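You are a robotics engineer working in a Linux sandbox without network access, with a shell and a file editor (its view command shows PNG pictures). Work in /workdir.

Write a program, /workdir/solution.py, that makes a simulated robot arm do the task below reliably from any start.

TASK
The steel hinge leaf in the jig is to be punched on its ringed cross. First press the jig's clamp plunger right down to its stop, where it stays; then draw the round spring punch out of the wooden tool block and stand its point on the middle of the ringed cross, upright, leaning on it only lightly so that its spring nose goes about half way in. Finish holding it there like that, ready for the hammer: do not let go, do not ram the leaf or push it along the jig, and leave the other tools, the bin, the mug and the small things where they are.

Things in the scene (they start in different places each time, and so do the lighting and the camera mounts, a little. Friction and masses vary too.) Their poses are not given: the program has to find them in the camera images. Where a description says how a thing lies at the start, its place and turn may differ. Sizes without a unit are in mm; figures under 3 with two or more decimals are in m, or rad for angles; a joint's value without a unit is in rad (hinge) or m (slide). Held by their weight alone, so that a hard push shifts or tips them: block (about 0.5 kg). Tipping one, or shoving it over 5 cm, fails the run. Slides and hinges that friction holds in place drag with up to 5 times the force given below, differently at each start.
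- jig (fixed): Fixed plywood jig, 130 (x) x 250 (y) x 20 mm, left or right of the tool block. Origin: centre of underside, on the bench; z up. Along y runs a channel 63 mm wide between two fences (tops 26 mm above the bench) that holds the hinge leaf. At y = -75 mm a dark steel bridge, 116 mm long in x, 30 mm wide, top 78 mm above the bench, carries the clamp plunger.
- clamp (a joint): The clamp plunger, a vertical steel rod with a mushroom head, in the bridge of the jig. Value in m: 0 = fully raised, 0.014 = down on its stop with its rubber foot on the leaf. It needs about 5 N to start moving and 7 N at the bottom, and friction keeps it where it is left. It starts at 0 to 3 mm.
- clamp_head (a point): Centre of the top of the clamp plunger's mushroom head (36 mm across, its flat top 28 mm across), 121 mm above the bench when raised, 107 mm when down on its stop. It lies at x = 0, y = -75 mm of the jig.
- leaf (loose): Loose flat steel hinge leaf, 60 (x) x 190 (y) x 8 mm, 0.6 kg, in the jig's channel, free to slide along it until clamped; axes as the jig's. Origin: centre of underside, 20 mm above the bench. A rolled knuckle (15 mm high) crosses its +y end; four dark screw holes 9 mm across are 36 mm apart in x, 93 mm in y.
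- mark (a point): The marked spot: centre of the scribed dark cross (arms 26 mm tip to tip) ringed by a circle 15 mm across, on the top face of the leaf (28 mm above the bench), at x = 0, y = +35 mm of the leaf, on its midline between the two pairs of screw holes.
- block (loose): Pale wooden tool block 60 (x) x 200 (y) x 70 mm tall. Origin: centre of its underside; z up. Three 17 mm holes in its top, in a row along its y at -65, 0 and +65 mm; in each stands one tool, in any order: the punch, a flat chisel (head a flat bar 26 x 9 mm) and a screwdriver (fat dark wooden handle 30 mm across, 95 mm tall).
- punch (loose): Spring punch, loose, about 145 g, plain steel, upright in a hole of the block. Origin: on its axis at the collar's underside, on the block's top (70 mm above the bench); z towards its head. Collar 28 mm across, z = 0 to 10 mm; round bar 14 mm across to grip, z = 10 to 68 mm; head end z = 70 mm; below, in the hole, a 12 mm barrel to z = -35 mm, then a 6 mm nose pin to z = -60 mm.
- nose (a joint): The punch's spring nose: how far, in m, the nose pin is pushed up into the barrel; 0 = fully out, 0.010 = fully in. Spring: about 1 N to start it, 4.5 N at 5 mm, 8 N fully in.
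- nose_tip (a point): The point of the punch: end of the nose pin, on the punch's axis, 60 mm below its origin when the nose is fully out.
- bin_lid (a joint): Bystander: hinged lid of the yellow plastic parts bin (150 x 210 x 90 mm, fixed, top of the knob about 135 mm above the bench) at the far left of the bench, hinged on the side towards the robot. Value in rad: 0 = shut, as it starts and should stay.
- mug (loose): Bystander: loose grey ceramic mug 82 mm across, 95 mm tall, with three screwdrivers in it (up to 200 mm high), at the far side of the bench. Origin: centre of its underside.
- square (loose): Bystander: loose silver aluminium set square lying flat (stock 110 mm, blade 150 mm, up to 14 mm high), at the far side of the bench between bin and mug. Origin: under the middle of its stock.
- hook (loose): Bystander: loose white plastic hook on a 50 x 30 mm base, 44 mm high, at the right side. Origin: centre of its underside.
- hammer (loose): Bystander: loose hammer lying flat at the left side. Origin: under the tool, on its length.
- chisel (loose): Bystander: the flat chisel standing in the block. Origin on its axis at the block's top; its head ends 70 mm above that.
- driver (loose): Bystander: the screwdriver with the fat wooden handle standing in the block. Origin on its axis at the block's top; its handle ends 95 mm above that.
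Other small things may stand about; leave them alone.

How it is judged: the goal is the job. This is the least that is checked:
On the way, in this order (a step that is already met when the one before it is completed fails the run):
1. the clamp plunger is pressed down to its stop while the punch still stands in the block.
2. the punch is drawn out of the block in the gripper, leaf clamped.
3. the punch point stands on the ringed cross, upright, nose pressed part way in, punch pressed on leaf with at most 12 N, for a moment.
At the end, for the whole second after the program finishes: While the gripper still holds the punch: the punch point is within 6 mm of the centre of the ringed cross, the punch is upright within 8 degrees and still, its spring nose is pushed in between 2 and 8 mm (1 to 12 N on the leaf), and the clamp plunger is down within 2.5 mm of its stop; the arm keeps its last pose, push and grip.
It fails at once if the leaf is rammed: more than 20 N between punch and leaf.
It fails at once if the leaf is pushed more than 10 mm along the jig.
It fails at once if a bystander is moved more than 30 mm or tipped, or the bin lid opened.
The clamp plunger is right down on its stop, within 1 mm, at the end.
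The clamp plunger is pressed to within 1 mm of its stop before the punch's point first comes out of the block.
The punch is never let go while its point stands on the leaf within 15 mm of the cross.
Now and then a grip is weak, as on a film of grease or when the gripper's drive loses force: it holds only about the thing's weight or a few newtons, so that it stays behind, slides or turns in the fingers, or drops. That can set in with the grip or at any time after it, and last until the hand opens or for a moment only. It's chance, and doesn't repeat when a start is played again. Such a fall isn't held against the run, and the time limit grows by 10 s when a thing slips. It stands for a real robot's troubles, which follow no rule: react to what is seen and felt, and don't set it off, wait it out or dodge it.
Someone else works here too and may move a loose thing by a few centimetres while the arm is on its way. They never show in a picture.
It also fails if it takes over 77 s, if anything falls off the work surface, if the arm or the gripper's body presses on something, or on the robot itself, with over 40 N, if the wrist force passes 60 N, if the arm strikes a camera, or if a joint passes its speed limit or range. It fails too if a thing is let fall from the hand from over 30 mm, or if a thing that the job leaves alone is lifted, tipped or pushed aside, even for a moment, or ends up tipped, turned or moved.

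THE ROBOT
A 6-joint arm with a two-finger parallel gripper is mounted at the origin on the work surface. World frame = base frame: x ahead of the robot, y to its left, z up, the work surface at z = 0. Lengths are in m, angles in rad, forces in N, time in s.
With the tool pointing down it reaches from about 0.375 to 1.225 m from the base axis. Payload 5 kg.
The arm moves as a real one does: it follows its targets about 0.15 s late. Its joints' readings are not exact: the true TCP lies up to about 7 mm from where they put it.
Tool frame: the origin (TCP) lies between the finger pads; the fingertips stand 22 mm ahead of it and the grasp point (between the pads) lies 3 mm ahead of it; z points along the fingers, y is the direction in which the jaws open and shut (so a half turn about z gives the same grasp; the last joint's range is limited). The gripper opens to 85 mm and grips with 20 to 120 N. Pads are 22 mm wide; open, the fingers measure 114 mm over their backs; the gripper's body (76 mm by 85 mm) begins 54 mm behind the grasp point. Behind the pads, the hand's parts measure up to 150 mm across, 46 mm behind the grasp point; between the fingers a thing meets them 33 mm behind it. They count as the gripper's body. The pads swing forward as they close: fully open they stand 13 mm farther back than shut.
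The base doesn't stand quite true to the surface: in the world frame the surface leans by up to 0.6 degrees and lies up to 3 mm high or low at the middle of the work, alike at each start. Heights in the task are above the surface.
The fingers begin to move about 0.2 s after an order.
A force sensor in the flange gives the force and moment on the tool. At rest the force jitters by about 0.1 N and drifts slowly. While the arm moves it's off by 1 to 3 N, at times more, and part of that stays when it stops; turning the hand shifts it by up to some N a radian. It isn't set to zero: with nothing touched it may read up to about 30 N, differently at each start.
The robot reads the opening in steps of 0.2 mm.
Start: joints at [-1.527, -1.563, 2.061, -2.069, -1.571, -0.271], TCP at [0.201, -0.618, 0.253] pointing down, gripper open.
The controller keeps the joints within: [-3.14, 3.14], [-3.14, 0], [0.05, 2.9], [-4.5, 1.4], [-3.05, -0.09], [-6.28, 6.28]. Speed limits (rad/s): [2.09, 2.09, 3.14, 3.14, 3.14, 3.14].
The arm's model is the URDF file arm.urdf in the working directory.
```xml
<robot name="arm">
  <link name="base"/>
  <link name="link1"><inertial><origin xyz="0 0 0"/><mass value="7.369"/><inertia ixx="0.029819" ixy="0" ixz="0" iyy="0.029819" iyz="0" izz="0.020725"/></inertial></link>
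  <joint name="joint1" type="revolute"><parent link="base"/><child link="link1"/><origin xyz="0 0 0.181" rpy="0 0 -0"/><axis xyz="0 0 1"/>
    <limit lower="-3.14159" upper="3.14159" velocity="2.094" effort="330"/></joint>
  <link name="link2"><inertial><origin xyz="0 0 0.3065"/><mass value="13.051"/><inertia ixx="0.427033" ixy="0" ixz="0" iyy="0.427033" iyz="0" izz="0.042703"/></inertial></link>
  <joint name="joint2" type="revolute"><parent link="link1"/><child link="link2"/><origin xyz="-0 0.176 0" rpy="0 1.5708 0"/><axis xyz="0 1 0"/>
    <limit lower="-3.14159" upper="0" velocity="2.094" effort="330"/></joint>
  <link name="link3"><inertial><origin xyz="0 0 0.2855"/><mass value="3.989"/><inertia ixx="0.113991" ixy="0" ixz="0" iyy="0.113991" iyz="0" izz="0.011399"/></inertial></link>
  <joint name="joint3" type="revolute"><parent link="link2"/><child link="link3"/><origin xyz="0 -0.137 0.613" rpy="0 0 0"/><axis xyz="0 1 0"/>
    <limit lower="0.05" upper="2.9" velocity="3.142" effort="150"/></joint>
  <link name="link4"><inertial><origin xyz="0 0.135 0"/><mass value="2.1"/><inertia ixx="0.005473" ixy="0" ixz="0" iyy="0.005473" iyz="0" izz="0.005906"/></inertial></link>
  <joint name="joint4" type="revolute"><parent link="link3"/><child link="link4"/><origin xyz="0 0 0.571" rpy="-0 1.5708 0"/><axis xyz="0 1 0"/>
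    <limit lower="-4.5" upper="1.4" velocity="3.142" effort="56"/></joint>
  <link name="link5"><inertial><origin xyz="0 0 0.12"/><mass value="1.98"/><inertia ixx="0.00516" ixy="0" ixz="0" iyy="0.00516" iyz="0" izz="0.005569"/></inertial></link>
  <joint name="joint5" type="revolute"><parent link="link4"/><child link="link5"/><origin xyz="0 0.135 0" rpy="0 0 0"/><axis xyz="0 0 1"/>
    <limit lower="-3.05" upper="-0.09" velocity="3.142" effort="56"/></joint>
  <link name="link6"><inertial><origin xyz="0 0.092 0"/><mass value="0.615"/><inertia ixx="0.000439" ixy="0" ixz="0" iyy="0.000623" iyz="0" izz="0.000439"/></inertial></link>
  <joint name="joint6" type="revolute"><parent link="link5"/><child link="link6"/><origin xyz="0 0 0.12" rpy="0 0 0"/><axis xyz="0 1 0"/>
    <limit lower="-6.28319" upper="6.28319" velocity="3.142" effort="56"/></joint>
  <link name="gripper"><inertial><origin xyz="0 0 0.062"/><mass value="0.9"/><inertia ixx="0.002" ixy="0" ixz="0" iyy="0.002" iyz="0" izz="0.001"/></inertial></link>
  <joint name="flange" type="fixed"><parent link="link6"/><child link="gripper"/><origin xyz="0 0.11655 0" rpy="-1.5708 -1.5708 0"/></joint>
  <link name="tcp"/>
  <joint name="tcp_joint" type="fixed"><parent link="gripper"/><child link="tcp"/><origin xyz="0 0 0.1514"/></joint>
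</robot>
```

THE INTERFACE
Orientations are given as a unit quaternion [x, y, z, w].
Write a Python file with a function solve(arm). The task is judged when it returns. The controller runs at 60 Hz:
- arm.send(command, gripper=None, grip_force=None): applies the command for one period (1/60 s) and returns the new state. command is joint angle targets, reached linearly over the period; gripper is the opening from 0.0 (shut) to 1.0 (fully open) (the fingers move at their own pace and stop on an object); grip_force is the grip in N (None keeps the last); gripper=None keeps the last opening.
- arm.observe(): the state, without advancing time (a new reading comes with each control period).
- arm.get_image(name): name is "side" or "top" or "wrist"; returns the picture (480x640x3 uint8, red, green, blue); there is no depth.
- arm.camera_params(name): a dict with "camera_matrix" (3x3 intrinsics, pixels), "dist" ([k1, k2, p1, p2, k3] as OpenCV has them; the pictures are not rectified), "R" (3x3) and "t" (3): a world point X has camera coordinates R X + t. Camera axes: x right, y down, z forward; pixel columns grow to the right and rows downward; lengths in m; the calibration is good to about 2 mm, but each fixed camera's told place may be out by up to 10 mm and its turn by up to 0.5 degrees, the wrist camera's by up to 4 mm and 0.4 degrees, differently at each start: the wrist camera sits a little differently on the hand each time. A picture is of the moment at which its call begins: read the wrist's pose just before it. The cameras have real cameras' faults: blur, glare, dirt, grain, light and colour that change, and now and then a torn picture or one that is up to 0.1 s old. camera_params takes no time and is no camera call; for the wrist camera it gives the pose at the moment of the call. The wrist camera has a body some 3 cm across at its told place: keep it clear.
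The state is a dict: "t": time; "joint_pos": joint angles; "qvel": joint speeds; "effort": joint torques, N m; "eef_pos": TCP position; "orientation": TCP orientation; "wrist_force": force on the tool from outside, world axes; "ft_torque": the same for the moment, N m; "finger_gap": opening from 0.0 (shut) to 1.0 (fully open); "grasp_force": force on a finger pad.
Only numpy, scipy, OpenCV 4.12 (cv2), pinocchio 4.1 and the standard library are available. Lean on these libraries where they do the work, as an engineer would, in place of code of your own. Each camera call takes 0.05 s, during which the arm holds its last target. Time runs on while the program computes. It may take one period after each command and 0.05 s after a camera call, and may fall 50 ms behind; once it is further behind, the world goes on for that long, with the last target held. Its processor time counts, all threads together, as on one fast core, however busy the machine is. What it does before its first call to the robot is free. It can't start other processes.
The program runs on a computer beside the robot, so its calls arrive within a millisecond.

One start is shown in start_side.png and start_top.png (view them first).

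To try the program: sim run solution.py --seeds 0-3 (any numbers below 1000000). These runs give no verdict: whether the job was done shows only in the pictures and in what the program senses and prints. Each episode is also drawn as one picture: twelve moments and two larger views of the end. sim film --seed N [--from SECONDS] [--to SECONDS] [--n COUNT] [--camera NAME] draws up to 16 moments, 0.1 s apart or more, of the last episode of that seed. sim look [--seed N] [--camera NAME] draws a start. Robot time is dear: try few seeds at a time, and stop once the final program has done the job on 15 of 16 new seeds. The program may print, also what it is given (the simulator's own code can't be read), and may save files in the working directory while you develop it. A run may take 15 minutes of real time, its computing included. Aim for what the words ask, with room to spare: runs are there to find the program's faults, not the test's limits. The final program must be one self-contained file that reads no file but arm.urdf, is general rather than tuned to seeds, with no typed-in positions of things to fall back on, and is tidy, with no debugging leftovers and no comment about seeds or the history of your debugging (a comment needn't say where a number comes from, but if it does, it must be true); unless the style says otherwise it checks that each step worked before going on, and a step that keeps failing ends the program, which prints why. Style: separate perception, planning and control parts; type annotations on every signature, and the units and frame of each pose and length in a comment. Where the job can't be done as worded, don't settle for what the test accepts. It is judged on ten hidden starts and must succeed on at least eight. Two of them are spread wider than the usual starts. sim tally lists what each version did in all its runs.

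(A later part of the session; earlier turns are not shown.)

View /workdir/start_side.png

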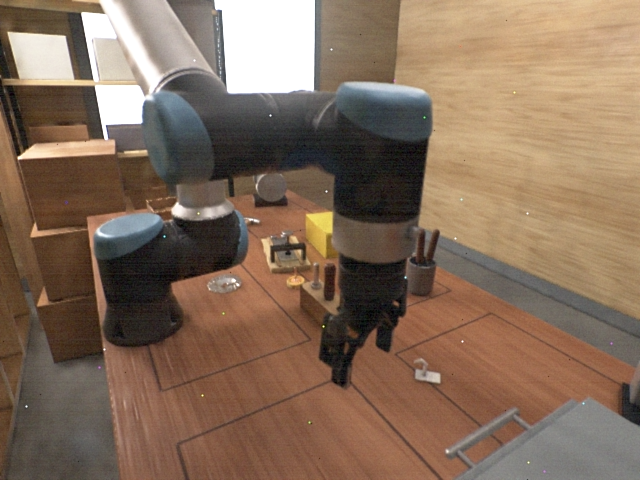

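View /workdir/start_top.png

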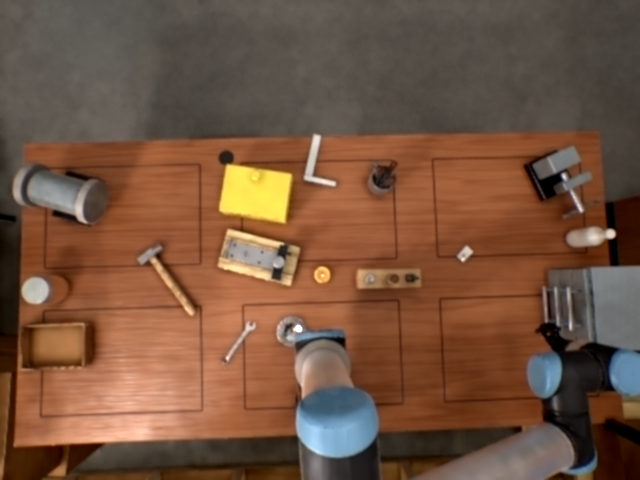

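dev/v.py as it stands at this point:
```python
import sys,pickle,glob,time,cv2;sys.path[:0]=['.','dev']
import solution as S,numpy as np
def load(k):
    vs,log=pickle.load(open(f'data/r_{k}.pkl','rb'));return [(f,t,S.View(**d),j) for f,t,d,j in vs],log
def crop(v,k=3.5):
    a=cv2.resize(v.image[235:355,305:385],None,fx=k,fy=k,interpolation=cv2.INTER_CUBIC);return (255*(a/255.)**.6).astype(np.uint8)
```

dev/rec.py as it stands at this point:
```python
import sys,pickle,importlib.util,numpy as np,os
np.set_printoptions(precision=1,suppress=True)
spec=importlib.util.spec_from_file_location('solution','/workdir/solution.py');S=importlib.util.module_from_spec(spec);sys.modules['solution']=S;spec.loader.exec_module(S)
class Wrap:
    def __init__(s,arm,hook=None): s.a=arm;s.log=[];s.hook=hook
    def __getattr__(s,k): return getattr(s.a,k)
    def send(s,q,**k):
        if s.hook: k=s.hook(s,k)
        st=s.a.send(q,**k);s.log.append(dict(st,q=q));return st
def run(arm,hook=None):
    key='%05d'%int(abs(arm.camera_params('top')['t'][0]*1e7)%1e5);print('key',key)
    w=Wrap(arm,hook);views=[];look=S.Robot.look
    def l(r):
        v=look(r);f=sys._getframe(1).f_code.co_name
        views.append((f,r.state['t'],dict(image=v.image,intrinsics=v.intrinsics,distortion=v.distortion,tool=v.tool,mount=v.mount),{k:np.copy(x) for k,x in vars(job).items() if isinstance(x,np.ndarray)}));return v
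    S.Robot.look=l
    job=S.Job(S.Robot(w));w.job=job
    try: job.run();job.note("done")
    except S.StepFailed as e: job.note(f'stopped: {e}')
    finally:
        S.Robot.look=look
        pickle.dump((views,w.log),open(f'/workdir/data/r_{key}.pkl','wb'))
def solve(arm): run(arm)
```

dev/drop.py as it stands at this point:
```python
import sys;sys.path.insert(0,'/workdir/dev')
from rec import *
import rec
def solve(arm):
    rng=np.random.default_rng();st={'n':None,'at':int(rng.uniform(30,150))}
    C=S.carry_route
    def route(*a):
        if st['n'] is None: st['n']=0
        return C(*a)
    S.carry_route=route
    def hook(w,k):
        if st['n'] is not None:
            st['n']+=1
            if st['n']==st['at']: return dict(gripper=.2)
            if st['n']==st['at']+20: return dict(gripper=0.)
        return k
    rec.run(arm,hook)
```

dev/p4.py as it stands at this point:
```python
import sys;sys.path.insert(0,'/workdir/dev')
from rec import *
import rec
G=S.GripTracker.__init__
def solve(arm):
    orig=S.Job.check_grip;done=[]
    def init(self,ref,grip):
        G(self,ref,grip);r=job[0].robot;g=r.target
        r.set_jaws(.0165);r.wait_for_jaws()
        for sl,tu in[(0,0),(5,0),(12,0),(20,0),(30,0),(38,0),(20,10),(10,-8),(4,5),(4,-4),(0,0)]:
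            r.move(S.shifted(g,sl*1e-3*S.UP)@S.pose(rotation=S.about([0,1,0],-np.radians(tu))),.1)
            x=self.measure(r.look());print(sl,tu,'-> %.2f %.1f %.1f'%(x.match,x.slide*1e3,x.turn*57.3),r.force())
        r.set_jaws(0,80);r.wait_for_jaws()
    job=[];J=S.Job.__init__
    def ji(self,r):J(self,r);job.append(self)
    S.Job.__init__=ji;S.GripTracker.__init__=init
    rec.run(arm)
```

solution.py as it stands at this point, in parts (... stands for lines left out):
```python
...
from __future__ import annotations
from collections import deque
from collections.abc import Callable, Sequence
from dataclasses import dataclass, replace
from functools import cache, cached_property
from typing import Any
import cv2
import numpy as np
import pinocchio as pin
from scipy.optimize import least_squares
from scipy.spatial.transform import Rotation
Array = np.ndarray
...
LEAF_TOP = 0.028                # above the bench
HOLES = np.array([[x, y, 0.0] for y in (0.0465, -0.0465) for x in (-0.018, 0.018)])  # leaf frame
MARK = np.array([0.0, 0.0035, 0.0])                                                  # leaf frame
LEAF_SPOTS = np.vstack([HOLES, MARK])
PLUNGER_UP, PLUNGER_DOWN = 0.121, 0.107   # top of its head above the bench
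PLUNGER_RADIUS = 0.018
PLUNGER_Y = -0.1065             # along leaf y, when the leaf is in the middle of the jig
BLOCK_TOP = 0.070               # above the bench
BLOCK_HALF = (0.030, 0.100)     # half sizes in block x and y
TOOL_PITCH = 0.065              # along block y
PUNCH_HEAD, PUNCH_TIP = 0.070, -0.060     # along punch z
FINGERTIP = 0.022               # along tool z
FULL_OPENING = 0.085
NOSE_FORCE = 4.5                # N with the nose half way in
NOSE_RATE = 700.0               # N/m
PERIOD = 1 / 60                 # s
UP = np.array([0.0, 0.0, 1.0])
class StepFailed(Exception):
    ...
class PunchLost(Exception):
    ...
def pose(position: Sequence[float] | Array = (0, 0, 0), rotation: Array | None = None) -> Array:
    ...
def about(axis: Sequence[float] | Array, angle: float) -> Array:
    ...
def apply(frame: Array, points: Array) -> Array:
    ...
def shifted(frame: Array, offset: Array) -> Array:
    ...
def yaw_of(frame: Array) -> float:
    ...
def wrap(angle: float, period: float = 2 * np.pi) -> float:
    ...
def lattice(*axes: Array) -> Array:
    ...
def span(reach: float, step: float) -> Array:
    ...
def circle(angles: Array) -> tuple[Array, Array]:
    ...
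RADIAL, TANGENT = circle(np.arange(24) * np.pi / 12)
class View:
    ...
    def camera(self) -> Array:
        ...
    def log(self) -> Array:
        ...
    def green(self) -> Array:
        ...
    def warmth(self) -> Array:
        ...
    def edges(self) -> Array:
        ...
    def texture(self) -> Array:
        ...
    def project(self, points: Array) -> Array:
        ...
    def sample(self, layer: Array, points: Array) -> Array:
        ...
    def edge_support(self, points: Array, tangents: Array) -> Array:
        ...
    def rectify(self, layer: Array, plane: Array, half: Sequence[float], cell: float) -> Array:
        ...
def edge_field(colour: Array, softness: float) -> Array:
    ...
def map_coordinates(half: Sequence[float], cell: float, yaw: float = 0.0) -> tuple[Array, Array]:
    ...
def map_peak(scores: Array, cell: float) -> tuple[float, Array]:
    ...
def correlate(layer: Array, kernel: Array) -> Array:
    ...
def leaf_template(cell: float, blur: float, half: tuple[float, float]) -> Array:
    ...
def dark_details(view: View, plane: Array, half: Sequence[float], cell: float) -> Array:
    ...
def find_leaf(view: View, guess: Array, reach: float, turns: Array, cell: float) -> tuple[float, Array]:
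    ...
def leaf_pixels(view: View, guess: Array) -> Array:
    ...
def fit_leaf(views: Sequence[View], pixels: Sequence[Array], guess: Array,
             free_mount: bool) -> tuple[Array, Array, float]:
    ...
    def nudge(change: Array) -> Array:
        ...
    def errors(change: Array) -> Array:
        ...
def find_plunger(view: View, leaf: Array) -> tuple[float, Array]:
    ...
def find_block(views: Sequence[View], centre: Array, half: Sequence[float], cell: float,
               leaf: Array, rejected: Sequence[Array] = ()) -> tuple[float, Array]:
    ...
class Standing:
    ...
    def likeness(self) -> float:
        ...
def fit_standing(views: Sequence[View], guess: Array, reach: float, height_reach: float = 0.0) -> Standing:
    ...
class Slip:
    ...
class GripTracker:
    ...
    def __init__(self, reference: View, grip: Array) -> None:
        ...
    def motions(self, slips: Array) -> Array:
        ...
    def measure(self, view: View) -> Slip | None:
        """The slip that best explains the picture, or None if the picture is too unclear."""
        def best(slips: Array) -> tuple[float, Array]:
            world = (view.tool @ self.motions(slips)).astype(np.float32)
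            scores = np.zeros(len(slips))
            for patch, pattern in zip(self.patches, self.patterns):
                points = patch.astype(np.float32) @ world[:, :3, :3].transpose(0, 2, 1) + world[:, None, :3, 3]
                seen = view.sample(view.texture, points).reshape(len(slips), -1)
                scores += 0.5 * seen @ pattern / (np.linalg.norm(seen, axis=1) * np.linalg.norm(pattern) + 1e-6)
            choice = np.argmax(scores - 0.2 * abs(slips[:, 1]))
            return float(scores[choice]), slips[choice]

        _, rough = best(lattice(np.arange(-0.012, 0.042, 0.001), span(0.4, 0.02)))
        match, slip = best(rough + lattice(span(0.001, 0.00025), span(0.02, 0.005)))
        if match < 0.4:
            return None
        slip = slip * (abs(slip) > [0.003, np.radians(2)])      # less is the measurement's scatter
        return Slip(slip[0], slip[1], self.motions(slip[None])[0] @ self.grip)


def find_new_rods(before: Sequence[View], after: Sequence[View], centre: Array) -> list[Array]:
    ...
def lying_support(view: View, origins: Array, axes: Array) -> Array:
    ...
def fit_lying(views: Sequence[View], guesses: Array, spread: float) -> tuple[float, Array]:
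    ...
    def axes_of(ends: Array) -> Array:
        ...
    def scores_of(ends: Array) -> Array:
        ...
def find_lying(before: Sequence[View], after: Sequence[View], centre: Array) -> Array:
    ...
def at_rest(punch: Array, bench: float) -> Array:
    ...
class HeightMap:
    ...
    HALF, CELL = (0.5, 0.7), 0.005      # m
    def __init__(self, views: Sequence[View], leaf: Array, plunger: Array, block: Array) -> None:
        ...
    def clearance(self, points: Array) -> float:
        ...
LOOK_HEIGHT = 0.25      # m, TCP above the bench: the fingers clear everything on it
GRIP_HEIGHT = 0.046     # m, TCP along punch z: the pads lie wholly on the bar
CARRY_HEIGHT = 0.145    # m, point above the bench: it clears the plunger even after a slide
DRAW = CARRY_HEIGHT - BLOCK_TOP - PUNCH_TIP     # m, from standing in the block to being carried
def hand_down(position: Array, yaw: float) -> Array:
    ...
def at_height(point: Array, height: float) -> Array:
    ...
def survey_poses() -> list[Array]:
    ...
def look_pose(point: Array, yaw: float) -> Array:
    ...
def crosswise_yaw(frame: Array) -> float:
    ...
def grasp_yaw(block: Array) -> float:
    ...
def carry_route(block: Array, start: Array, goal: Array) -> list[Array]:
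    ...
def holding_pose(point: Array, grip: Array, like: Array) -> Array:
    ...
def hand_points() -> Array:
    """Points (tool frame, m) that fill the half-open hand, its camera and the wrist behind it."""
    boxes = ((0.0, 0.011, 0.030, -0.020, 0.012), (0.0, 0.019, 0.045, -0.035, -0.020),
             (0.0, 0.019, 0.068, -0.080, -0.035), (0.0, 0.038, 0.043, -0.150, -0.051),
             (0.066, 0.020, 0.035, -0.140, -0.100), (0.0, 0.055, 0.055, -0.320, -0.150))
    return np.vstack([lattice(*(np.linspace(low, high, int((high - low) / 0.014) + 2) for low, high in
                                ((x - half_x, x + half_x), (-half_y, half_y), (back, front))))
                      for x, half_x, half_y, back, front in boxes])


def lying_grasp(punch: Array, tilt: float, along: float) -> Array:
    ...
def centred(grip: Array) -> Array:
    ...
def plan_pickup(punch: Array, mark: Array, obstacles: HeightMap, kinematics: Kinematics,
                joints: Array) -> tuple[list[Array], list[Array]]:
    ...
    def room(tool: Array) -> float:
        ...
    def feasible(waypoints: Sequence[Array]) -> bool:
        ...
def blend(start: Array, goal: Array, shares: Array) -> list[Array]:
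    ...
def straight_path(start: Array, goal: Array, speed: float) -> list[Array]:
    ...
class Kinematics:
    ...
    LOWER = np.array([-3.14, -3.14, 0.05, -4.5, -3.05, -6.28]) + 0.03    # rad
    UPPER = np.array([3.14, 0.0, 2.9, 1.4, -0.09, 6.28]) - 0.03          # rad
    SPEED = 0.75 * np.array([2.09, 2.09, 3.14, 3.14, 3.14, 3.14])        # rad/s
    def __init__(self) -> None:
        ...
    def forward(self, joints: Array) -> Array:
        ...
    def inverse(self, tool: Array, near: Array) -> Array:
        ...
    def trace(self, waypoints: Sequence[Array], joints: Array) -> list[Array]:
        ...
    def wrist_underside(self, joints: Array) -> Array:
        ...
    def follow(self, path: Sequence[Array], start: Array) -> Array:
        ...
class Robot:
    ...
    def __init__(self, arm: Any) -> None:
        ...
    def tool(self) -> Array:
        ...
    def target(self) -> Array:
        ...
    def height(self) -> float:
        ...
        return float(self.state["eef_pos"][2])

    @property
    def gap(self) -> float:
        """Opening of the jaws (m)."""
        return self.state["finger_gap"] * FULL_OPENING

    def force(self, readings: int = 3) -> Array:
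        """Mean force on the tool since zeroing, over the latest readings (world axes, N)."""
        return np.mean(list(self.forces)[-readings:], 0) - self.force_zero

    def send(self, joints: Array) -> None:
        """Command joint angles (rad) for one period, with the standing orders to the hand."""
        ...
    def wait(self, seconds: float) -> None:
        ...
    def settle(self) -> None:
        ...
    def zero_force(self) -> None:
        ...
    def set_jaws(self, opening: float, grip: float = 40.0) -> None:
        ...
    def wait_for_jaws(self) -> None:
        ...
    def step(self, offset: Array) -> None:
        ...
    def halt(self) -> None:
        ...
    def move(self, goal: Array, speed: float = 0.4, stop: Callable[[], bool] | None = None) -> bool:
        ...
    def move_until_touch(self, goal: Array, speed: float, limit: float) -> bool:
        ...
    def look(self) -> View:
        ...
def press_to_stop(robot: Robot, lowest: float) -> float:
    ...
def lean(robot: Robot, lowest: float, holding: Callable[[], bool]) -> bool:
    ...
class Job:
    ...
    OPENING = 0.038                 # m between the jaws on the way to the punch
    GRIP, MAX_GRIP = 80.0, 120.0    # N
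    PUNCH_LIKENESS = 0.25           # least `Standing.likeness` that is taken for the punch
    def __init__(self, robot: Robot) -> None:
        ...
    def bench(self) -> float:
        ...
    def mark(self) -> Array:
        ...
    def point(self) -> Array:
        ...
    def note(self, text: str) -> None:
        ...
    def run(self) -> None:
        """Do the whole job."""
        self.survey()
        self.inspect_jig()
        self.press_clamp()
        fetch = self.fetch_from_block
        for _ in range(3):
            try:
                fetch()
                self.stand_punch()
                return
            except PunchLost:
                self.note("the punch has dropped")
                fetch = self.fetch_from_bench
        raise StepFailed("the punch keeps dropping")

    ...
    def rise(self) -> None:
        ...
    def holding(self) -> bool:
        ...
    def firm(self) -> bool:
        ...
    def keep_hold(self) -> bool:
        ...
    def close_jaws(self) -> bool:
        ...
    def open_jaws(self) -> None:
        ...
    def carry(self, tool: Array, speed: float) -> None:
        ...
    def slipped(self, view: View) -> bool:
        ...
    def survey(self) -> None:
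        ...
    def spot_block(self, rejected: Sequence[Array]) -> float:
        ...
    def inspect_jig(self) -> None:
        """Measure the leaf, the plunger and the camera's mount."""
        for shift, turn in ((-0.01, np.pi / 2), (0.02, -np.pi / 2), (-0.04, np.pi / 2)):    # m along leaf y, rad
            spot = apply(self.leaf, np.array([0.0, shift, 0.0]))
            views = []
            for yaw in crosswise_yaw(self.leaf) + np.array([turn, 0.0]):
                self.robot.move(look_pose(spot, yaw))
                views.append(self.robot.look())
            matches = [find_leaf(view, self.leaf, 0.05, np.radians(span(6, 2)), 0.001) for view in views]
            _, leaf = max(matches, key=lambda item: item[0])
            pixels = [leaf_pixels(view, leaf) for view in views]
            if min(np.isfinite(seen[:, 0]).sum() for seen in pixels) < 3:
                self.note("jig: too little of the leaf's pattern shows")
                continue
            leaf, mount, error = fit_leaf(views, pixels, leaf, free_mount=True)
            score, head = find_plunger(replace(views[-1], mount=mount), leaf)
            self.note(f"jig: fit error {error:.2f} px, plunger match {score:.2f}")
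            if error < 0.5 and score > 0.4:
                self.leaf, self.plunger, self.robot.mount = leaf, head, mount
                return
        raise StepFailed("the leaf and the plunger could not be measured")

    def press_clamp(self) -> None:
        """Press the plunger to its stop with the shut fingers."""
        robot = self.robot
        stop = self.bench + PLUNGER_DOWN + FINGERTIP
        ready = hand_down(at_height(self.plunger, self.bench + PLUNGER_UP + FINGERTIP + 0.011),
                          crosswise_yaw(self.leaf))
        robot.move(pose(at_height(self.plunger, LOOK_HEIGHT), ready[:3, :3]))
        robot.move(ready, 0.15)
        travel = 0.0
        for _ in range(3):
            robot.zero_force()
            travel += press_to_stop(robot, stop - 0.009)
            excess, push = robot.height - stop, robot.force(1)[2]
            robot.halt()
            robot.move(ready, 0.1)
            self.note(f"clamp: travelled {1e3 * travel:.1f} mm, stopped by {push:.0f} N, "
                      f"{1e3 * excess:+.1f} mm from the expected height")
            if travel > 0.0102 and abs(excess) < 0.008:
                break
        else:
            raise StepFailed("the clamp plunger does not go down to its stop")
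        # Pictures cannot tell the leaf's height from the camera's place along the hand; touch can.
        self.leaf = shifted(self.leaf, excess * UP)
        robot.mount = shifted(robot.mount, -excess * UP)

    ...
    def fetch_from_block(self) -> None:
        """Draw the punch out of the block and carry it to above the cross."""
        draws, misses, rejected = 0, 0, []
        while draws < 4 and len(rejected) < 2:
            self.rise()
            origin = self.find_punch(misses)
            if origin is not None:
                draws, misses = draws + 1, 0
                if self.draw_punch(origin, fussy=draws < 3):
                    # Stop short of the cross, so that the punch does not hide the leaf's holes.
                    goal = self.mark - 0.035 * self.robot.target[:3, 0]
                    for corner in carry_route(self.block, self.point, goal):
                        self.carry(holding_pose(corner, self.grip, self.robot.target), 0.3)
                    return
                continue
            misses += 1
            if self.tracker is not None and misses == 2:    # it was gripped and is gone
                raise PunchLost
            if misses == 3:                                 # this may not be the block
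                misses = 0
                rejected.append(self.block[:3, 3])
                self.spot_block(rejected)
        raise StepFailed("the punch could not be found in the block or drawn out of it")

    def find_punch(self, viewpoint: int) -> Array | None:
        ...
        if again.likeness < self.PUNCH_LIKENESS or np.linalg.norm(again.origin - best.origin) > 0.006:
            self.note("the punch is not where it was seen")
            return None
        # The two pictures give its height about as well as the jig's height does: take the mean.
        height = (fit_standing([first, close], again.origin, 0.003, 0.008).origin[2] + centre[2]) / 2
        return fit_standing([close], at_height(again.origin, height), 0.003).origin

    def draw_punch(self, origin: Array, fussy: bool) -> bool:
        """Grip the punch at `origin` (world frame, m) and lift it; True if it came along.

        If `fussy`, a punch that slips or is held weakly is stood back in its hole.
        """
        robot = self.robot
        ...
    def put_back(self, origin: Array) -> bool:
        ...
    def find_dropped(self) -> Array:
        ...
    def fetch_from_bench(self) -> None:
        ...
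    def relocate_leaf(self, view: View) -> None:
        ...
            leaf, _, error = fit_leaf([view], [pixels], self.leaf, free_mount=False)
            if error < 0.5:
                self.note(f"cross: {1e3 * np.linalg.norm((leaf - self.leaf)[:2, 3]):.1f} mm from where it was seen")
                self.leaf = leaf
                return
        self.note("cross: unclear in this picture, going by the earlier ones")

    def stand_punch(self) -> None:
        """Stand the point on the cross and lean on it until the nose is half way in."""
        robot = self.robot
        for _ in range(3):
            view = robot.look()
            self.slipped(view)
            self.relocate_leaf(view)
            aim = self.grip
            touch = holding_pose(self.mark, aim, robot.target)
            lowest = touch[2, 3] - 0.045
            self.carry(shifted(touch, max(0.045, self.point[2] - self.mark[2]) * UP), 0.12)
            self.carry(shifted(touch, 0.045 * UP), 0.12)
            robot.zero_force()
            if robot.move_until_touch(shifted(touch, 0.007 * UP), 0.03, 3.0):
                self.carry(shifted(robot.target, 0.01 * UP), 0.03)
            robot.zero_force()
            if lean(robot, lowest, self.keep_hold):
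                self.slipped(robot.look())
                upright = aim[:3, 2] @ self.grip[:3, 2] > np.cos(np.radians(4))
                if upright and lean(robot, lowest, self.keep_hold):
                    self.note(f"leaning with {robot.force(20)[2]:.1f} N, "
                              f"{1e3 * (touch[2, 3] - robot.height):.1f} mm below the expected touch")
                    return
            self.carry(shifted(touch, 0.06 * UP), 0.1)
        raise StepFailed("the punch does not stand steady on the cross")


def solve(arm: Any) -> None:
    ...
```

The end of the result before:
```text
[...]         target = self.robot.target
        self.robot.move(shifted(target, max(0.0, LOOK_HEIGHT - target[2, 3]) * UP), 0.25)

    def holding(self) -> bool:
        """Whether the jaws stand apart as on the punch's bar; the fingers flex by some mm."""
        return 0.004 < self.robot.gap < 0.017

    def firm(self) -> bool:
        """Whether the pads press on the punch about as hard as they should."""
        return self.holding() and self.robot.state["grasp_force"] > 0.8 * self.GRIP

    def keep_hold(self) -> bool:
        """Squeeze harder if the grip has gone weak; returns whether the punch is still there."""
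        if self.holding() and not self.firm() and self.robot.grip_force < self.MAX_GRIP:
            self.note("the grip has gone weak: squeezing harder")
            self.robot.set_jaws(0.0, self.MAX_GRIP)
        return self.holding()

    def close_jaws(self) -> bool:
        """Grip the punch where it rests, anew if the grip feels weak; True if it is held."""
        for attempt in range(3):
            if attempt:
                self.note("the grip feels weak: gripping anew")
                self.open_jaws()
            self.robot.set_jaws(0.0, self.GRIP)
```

```bash
cd /workdir; python - <<'E'
s=open('solution.py').read()
def rep(a,b):
    global s
    assert a in s,a
    s=s.replace(a,b,1)
rep('''            if error < 0.5 and score > 0.4:
''','''            # A leaf that was moved between the pictures shows as an impossibly large change of mount.
            plausible = np.linalg.norm((mount - self.robot.mount)[:2, 3]) < 0.007
            if error < 0.5 and score > 0.4 and plausible:
''')
rep('''            if travel > 0.0102 and abs(excess) < 0.008:''','''            if abs(excess) < 0.008 and (travel > 0.0102 or push > 38):      # no drag is that strong''')
rep("for shift, turn in ((-0.01, np.pi / 2), (0.02, -np.pi / 2), (-0.04, np.pi / 2)):    # m along leaf y, rad","for shift, turn in ((-0.01, np.pi / 2), (0.02, -np.pi / 2), (-0.04, np.pi / 2)):    # m along leaf y, rad")
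rep('''    boxes = ((0.0, 0.011''','''    # Each box: centre in x, half size in x, half size in y, back and front in z.
    boxes = ((0.0, 0.011''')
rep('''    def force(self, readings''','''    def force(self, readings''')
open('solution.py','w').write(s)
E
cat > dev/t11.py <<'E'
import sys;sys.path.insert(0,'dev')
from v import *
# offline plunger model: lagging, springy arm on a dragging slide
class Fake:
    def __init__(s,k,start): s.c=np.array([0,0,.011]);s.h=[.011]*4;s.z=.011;s.top=-start;s.k=k;s.f=[np.zeros(3)];s.height=.011;s.peak=0
    target=property(lambda s:S.pose(s.c))
    def force(s,n): return np.mean(s.f[-n:],0)
    def step(s,d):
        s.c=s.c+d;s.h.append(s.c[2]);s.z+=(s.h[-4]-s.z)*.17;F=max(0,(s.top-s.z)*28e3);drag=s.k*(5+2*-s.top/.014)
        if F>drag: s.top=max(-.014,s.z+drag/28e3);F=(s.top-s.z)*28e3
        s.height=s.z+F/28e3*.8;f=np.array([-.55*F,0,F]);s.f.append(f+np.random.randn(3)*.4);s.peak=max(s.peak,np.linalg.norm(f))
for k in(.5,.8,2,3.5,5):
  for st in(0,.003):
    r=Fake(k,st);t=S.press_to_stop(r,-.023);p=r.force(1)[2];r.c[2]=r.height
    for i in range(20):r.step(np.zeros(3))
    print(k,st,'travel %.1f top %.1f push %.0f peak %.0f'%(t*1e3,r.top*1e3,p,r.peak))
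# nose compression from the force kink, independent of the force's zero
out=[]
for f in sorted(glob.glob('data/r_*')):
    vs,log=load(f[7:12])
    if vs[-1][0]!='stand_punch':continue
    z=np.array([s['eef_pos'][2] for s in log]);F=np.array([s['wrist_force'][2] for s in log]);m=np.arange(len(z))>np.where(z>z[-1]+.011)[0][-1];d=(z[m]-z[-1])*1e3;F=F[m]
    c=np.arange(0,11,.1);e=[np.var(F-(d<x)*(1+.7*(x-d))) for x in c];out.append(round(c[np.argmin(e)],1))
print(np.array(out))
E
python dev/t11.py
cat > dev/inj.py <<'E'
import sys;sys.path.insert(0,'/workdir/dev')
from rec import *
import rec
MODE=open('/workdir/mode.txt').read().split()
def solve(arm):
    key='%05d'%int(abs(arm.camera_params('top')['t'][0]*1e7)%1e5);mode=MODE[int(key)%len(MODE)] if len(MODE)>1 else MODE[0]
    mode=sys.modules['__inj'] if '__inj' in sys.modules else mode
    print('mode',mode);st={'n':None}
    G=S.GripTracker.__init__;C=S.carry_route;P=S.Job.press_clamp;FS=S.fit_standing;calls=[0]
    def g(*a):
        G(*a)
        if mode in'AB' and st['n'] is None: st['n']=0
    def c(*a):
        if mode=='C' and st['n'] is None: st['n']=0
        return C(*a)
    def p(self): P(self);self.block=S.shifted(self.block,np.array([.035,-.04,0]))
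    def fs(views,guess,*a):
        r=FS(views,guess,*a);calls[0]+=1
        if mode=='C' and calls[0]<=3: r.origin=r.origin+[.015,.02,0]
        return r
    S.GripTracker.__init__=g;S.carry_route=c;S.Job.press_clamp=p;S.fit_standing=fs
    def hook(w,k):
        if st['n'] is not None:
            st['n']+=1;n=st['n']
            if (mode=='A' and n<80) or (mode=='B' and 100<n<106) or (mode=='C' and 50<n<56): return dict(k,gripper=.175)
        return k
    rec.run(arm,hook)
E
for m in A B C; do sed "s/^MODE=.*/MODE=['$m']/" dev/inj.py > dev/inj$m.py; done
sim run dev/injA.py --seeds 40 >oA.txt & sim run dev/injB.py --seeds 41-42 > oB.txt & sim run dev/injC.py --seeds 43-44 > oC.txt; wait; cat oA.txt oB.txt oC.txt | grep -vE "printed|drawn,|run$|survey|jig:" | cut -c1-170
```

```text
0.5 0 travel 13.5 top -14.0 push 12 peak 19
0.5 0.003 travel 10.9 top -14.0 push 13 peak 19
0.8 0 travel 14.0 top -14.0 push 15 peak 21
0.8 0.003 travel 11.0 top -14.0 push 14 peak 21
2 0 travel 14.1 top -14.0 push 24 peak 32
2 0.003 travel 11.1 top -14.0 push 25 peak 33
3.5 0 travel 14.2 top -14.0 push 34 peak 44
3.5 0.003 travel 11.2 top -14.0 push 35 peak 45
5 0 travel 14.3 top -14.0 push 43 peak 53
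5 0.003 travel 11.3 top -14.0 push 42 peak 53
[5.4 4.1 5.4 4.9 5.  5.3 0.  4.4 4.7 5.6 5.  5.7 1.8 4.5 5.  4.3 5.2 4.9
 0.  4.7 5.1 4.3 4.1 6.1 5. ]
seed 40: ran (50.23 s, 1.73 s of it while the program computed)
  peaks (forces smoothed over 0.04 s; joint_speed as a share of its limit): {'wrist_N': 18.96, 'joint_speed': 0.58}
    mode A
    key 68782
     14.6 s  clamp: travelled 13.0 mm, stopped by 15 N, +3.3 mm from the expected height
     17.2 s  block match 1.12, tools' likeness to the punch -0.55, 0.40, 0.16
     24.2 s  the grip has gone weak: squeezing harder
     24.9 s  the punch has slid 30 mm and turned 0 deg
     24.9 s  the punch is not held well
     29.0 s  block match 1.14, tools' likeness to the punch -0.43, 0.41, -0.02
     38.5 s  punch drawn
     41.8 s  cross: 0.6 mm from where it was seen
     48.9 s  leaning with 4.7 N, 6.6 mm below the expected touch
     48.9 s  done
seed 41: ran (56.11 s, 1.76 s of it while the program computed)
  peaks (forces smoothed over 0.04 s; joint_speed as a share of its limit): {'wrist_N': 19.25, 'joint_speed': 0.67}
    mode B
    key 68451
     15.2 s  clamp: travelled 11.5 mm, stopped by 16 N, +0.0 mm from the expected height
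     17.9 s  block match 1.08, tools' likeness to the punch 0.52, -0.05, -0.20
     26.8 s  the grip has gone weak: squeezing harder
     27.3 s  the punch has slid 30 mm and turned -0 deg
     27.3 s  the punch is not held well
     35.3 s  block match 1.10, tools' likeness to the punch 0.55, 0.01, -0.19
     44.8 s  punch drawn
     47.3 s  cross: 0.3 mm from where it was seen
     54.7 s  leaning with 4.4 N, 7.3 mm below the expected touch
     54.7 s  done
seed 42: ran (56.38 s, 1.92 s of it while the program computed)
  peaks (forces smoothed over 0.04 s; joint_speed as a share of its limit): {'wrist_N': 17.72, 'joint_speed': 0.64}
    mode B
    key 90505
     15.2 s  clamp: travelled 12.7 mm, stopped by 15 N, +2.7 mm from the expected height
     18.0 s  block match 0.96, tools' likeness to the punch 0.02, 0.52, -0.11
     26.9 s  the grip has gone weak: squeezing harder
     27.4 s  the punch has slid 30 mm and turned -0 deg
     27.4 s  the punch is not held well
     35.4 s  block match 1.03, tools' likeness to the punch 0.04, 0.55, -0.13
     44.7 s  punch drawn
     47.9 s  cross: 0.3 mm from where it was seen
     55.0 s  leaning with 4.3 N, 4.0 mm below the expected touch
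     55.0 s  done
seed 43: ran (44.04 s, 1.44 s of it while the program computed)
  peaks (forces smoothed over 0.04 s; joint_speed as a share of its limit): {'wrist_N': 17.1, 'joint_speed': 0.67}
    mode C
    key 41238
     15.5 s  clamp: travelled 13.8 mm, stopped by 15 N, +2.1 mm from the expected height
     18.2 s  block match 1.08, tools' likeness to the punch 0.01, -0.26, 0.47
     20.9 s  the punch is not where it was seen
     23.3 s  block match 1.15, tools' likeness to the punch -0.01, -0.08, 0.40
     32.6 s  punch drawn
     33.7 s  the grip has gone weak: squeezing harder
     35.9 s  cross: 0.3 mm from where it was seen
     42.7 s  leaning with 4.4 N, -30.9 mm below the expected touch
     42.7 s  done
seed 44: ran (45.64 s, 1.49 s of it while the program computed)
  peaks (forces smoothed over 0.04 s; joint_speed as a share of its limit): {'wrist_N': 17.43, 'joint_speed': 0.63}
    mode C
    key 65944
     15.5 s  clamp: travelled 11.2 mm, stopped by 15 N, +0.4 mm from the expected height
     18.4 s  block match 1.04, tools' likeness to the punch -0.11, -0.09, 0.58
     21.0 s  the punch is not where it was seen
     23.4 s  block match 1.10, tools' likeness to the punch -0.12, -0.12, 0.52
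     29.8 s  the grip feels weak: gripping anew
     34.2 s  punch drawn
     35.3 s  the grip has gone weak: squeezing harder
     37.7 s  the punch has slid 31 mm and turned -2 deg
     37.7 s  cross: 0.3 mm from where it was seen
     43.5 s  the punch has slid 31 mm and turned -2 deg
     44.3 s  leaning with 4.6 N, 2.7 mm below the expected touch
     44.3 s  done
```

```bash
cd /workdir; sed -i 's/out.append(round(c\[np.argmin(e)\],1))/out.append((f[7:12],float(round(c[np.argmin(e)],1))))/; s/^print(np.array(out))/print(out)/' dev/t11.py; python dev/t11.py | tail -1; python -c "
import sys;sys.path.insert(0,'dev')
from v import *
src=open('solution.py').read().replace('        if match < 0.4:','        print(\"   \",round(match,2),slip*[1e3,57.3])\n        if match < 0.4:');import types;M=types.ModuleType('m');sys.modules['m']=M;exec(src,M.__dict__)
rows=[]
for k in('41238','65944'):
    vs,log=load(k);d=[x for x in vs if x[0] in('draw_punch','stand_punch')][-5:]
    tr=M.GripTracker(d[0][2],d[1][3]['grip']);print(k)
    for x in d[1:]: tr.measure(x[2])
    rows.append(np.hstack([(255*(cv2.resize(x[2].image[210:340,300:380],None,fx=4.5,fy=4.5,interpolation=cv2.INTER_CUBIC)/255.)**.7).astype(np.uint8) for x in d]))
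cv2.imwrite('m0.png',np.vstack(rows)[...,::-1])
"
```

View /workdir/m0.png

```text
[('04836', 5.4), ('09853', 4.1), ('20399', 5.4), ('21504', 4.9), ('23678', 5.0), ('28626', 5.3), ('30315', 0.0), ('35591', 4.4), ('36146', 4.7), ('41238', 4.4), ('55582', 5.6), ('55940', 5.0), ('62325', 5.7), ('62360', 1.8), ('64756', 4.5), ('65130', 5.0), ('65730', 4.3), ('65821', 5.2), ('65944', 4.7), ('67377', 4.9), ('68451', 5.1), ('68782', 4.9), ('71479', 0.0), ('73149', 4.7), ('76253', 5.1), ('79937', 4.3), ('84948', 4.1), ('90505', 5.1), ('92138', 6.1), ('97167', 5.0)]
41238
    0.92 [1.04083409e-14 0.00000000e+00]
    0.9 [ 1.04083409e-14 -2.86500000e-01]
    0.36 [23.     -0.8595]
    0.36 [32.     -3.7245]
65944
    0.86 [1.04083409e-14 0.00000000e+00]
    0.84 [1.04083409e-14 0.00000000e+00]
    0.49 [31.25  -2.292]
    0.42 [31.    -2.292]
```

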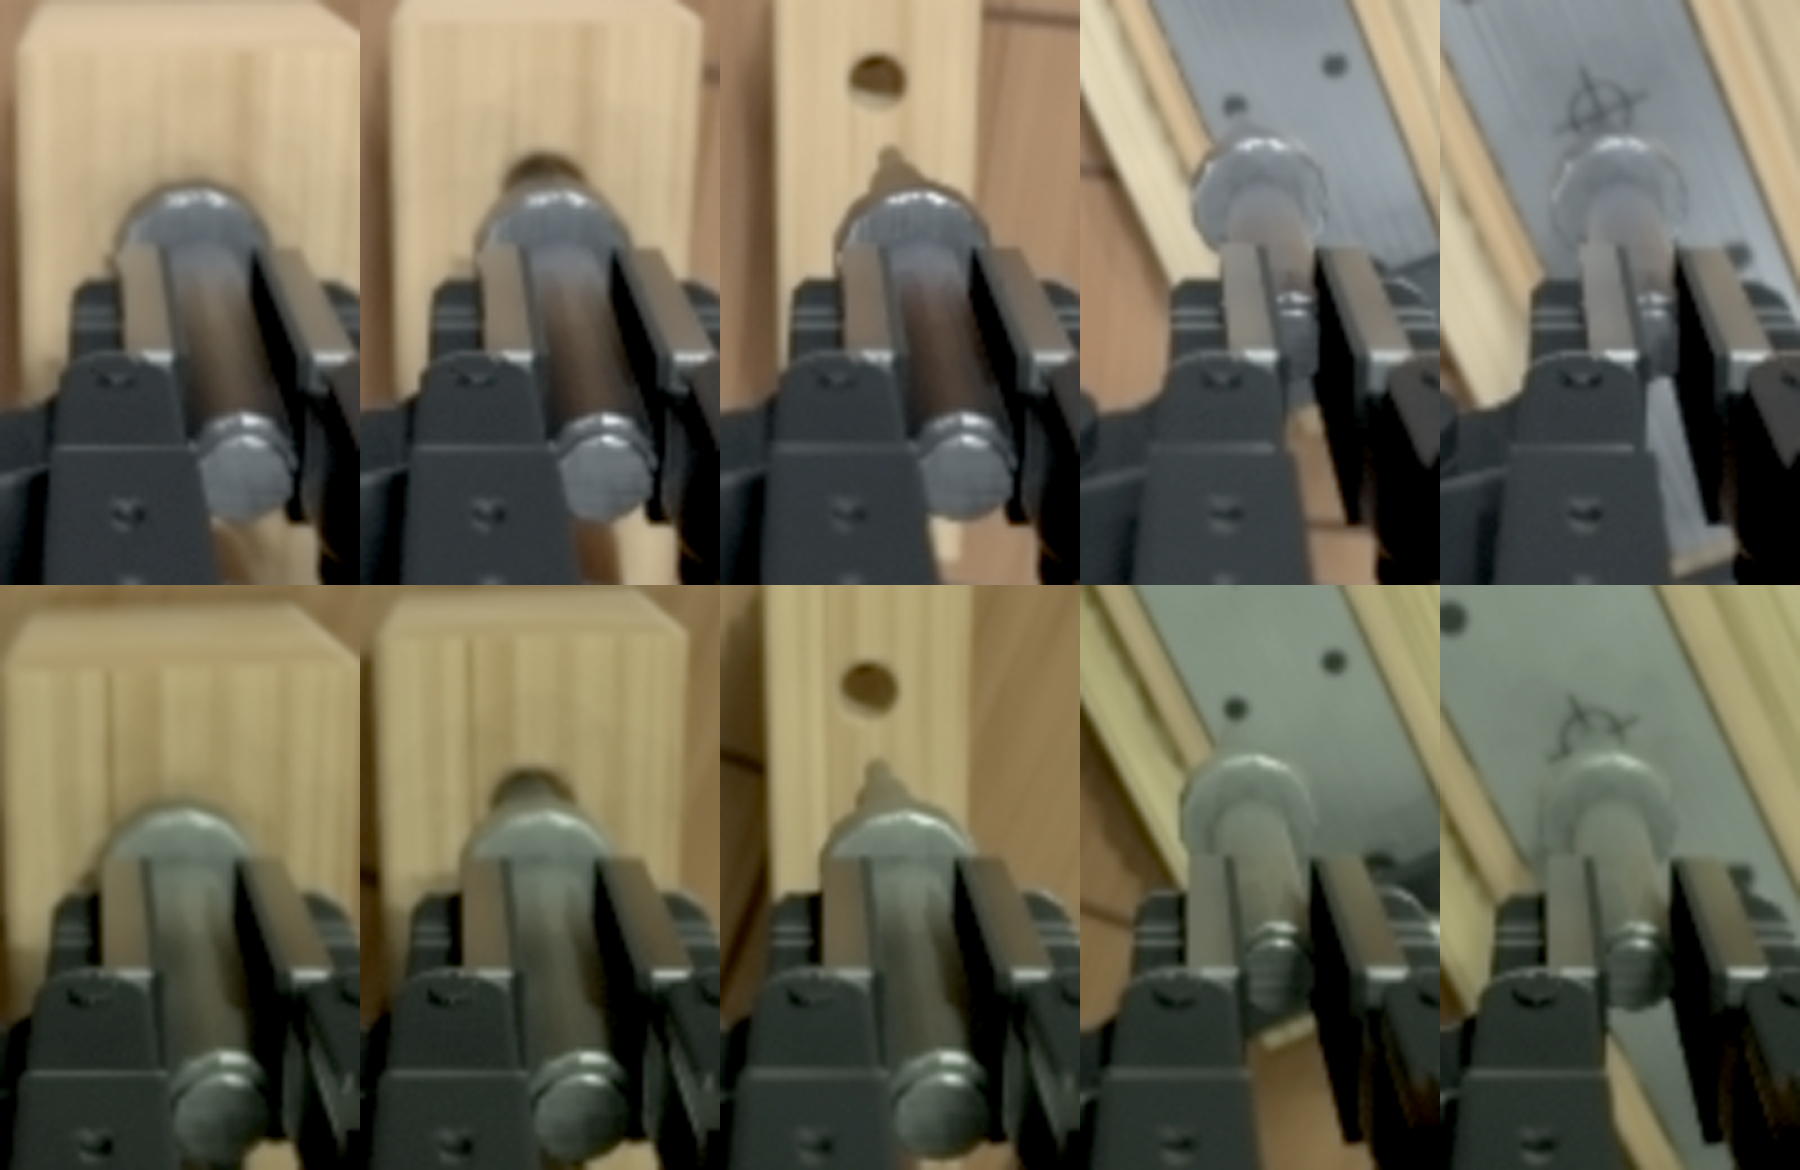

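```bash
cd /workdir; python - <<'E'
s=open('solution.py').read()
a="        slip = slip * (abs(slip) > [0.003, np.radians(2)])      # less is the measurement's scatter\n"
assert a in s
s=s.replace(a,"""        # Readings within the scatter count as none; that of the turn grows as the punch slides out.
        slip = slip * (abs(slip) > [0.003, np.radians(2 + 60 * abs(slip[0]))])
""")
s=s.replace(":.1f} mm below the expected touch",":+.1f} mm past the expected touch")
open('solution.py','w').write(s)
E
cat > dev/drop.py <<'E'
import sys;sys.path.insert(0,'/workdir/dev')
from rec import *
import rec
def solve(arm):
    rng=np.random.default_rng();st={'n':None,'at':int(rng.uniform(40,130))}
    C=S.carry_route
    def route(*a):
        if st['n'] is None: st['n']=0
        return C(*a)
    S.carry_route=route
    def hook(w,k):
        if st['n'] is not None:
            st['n']+=1
            if st['at']<=st['n']<st['at']+20: return dict(k,gripper=.19)
        return k
    rec.run(arm,hook)
E
sim run dev/drop.py --seeds 50-55 | grep -vE "survey|jig:|printed|drawn|block match|clamp|weak" | cut -c1-200
```

```text
seed 50: ran (57.23 s, 2.02 s of it while the program computed)
  peaks (forces smoothed over 0.04 s; joint_speed as a share of its limit): {'wrist_N': 18.21, 'joint_speed': 0.64}
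    key 16358
     29.1 s  the punch has dropped
     37.0 s  dropped punch: match 0.67
     49.4 s  cross: 1.9 mm from where it was seen
     55.9 s  leaning with 4.4 N, +7.3 mm past the expected touch
     55.9 s  done
seed 51: ran (56.21 s, 2.14 s of it while the program computed)
  peaks (forces smoothed over 0.04 s; joint_speed as a share of its limit): {'wrist_N': 18.68, 'joint_speed': 0.6}
    key 19207
     29.8 s  the punch has dropped
     37.3 s  dropped punch: match 0.69
     48.7 s  cross: 2.1 mm from where it was seen
     54.9 s  leaning with 4.6 N, +5.1 mm past the expected touch
     54.9 s  done
seed 52: ran (51.45 s, 2.17 s of it while the program computed)
  peaks (forces smoothed over 0.04 s; joint_speed as a share of its limit): {'wrist_N': 19.42, 'joint_speed': 0.58}
    key 35887
     24.6 s  the punch has slid 3 mm and turned -0 deg
     24.6 s  the punch is not held well
     41.8 s  the punch has dropped
     50.0 s  dropped punch: match 0.75
     50.0 s  stopped: the dropped punch lies where the hand cannot get at it
seed 53: ran (46.12 s, 2.07 s of it while the program computed)
  peaks (forces smoothed over 0.04 s; joint_speed as a share of its limit): {'wrist_N': 19.32, 'joint_speed': 0.62}
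    key 35803
     29.3 s  the punch has dropped
     37.2 s  dropped punch: match 0.73
     44.8 s  stopped: something is in the way of the dropped punch
seed 54: ran (37.53 s, 1.87 s of it while the program computed)
  peaks (forces smoothed over 0.04 s; joint_speed as a share of its limit): {'wrist_N': 19.33, 'joint_speed': 0.58}
    key 83739
     28.3 s  the punch has dropped
     36.1 s  dropped punch: match 0.48
     36.1 s  stopped: the dropped punch lies where the hand cannot get at it
seed 55: ran (37.68 s, 1.91 s of it while the program computed)
  peaks (forces smoothed over 0.04 s; joint_speed as a share of its limit): {'wrist_N': 18.16, 'joint_speed': 0.58}
    key 48987
     28.8 s  the punch has dropped
     36.2 s  dropped punch: match 0.77
     36.2 s  stopped: the dropped punch lies where the hand cannot get at it
6 run
```

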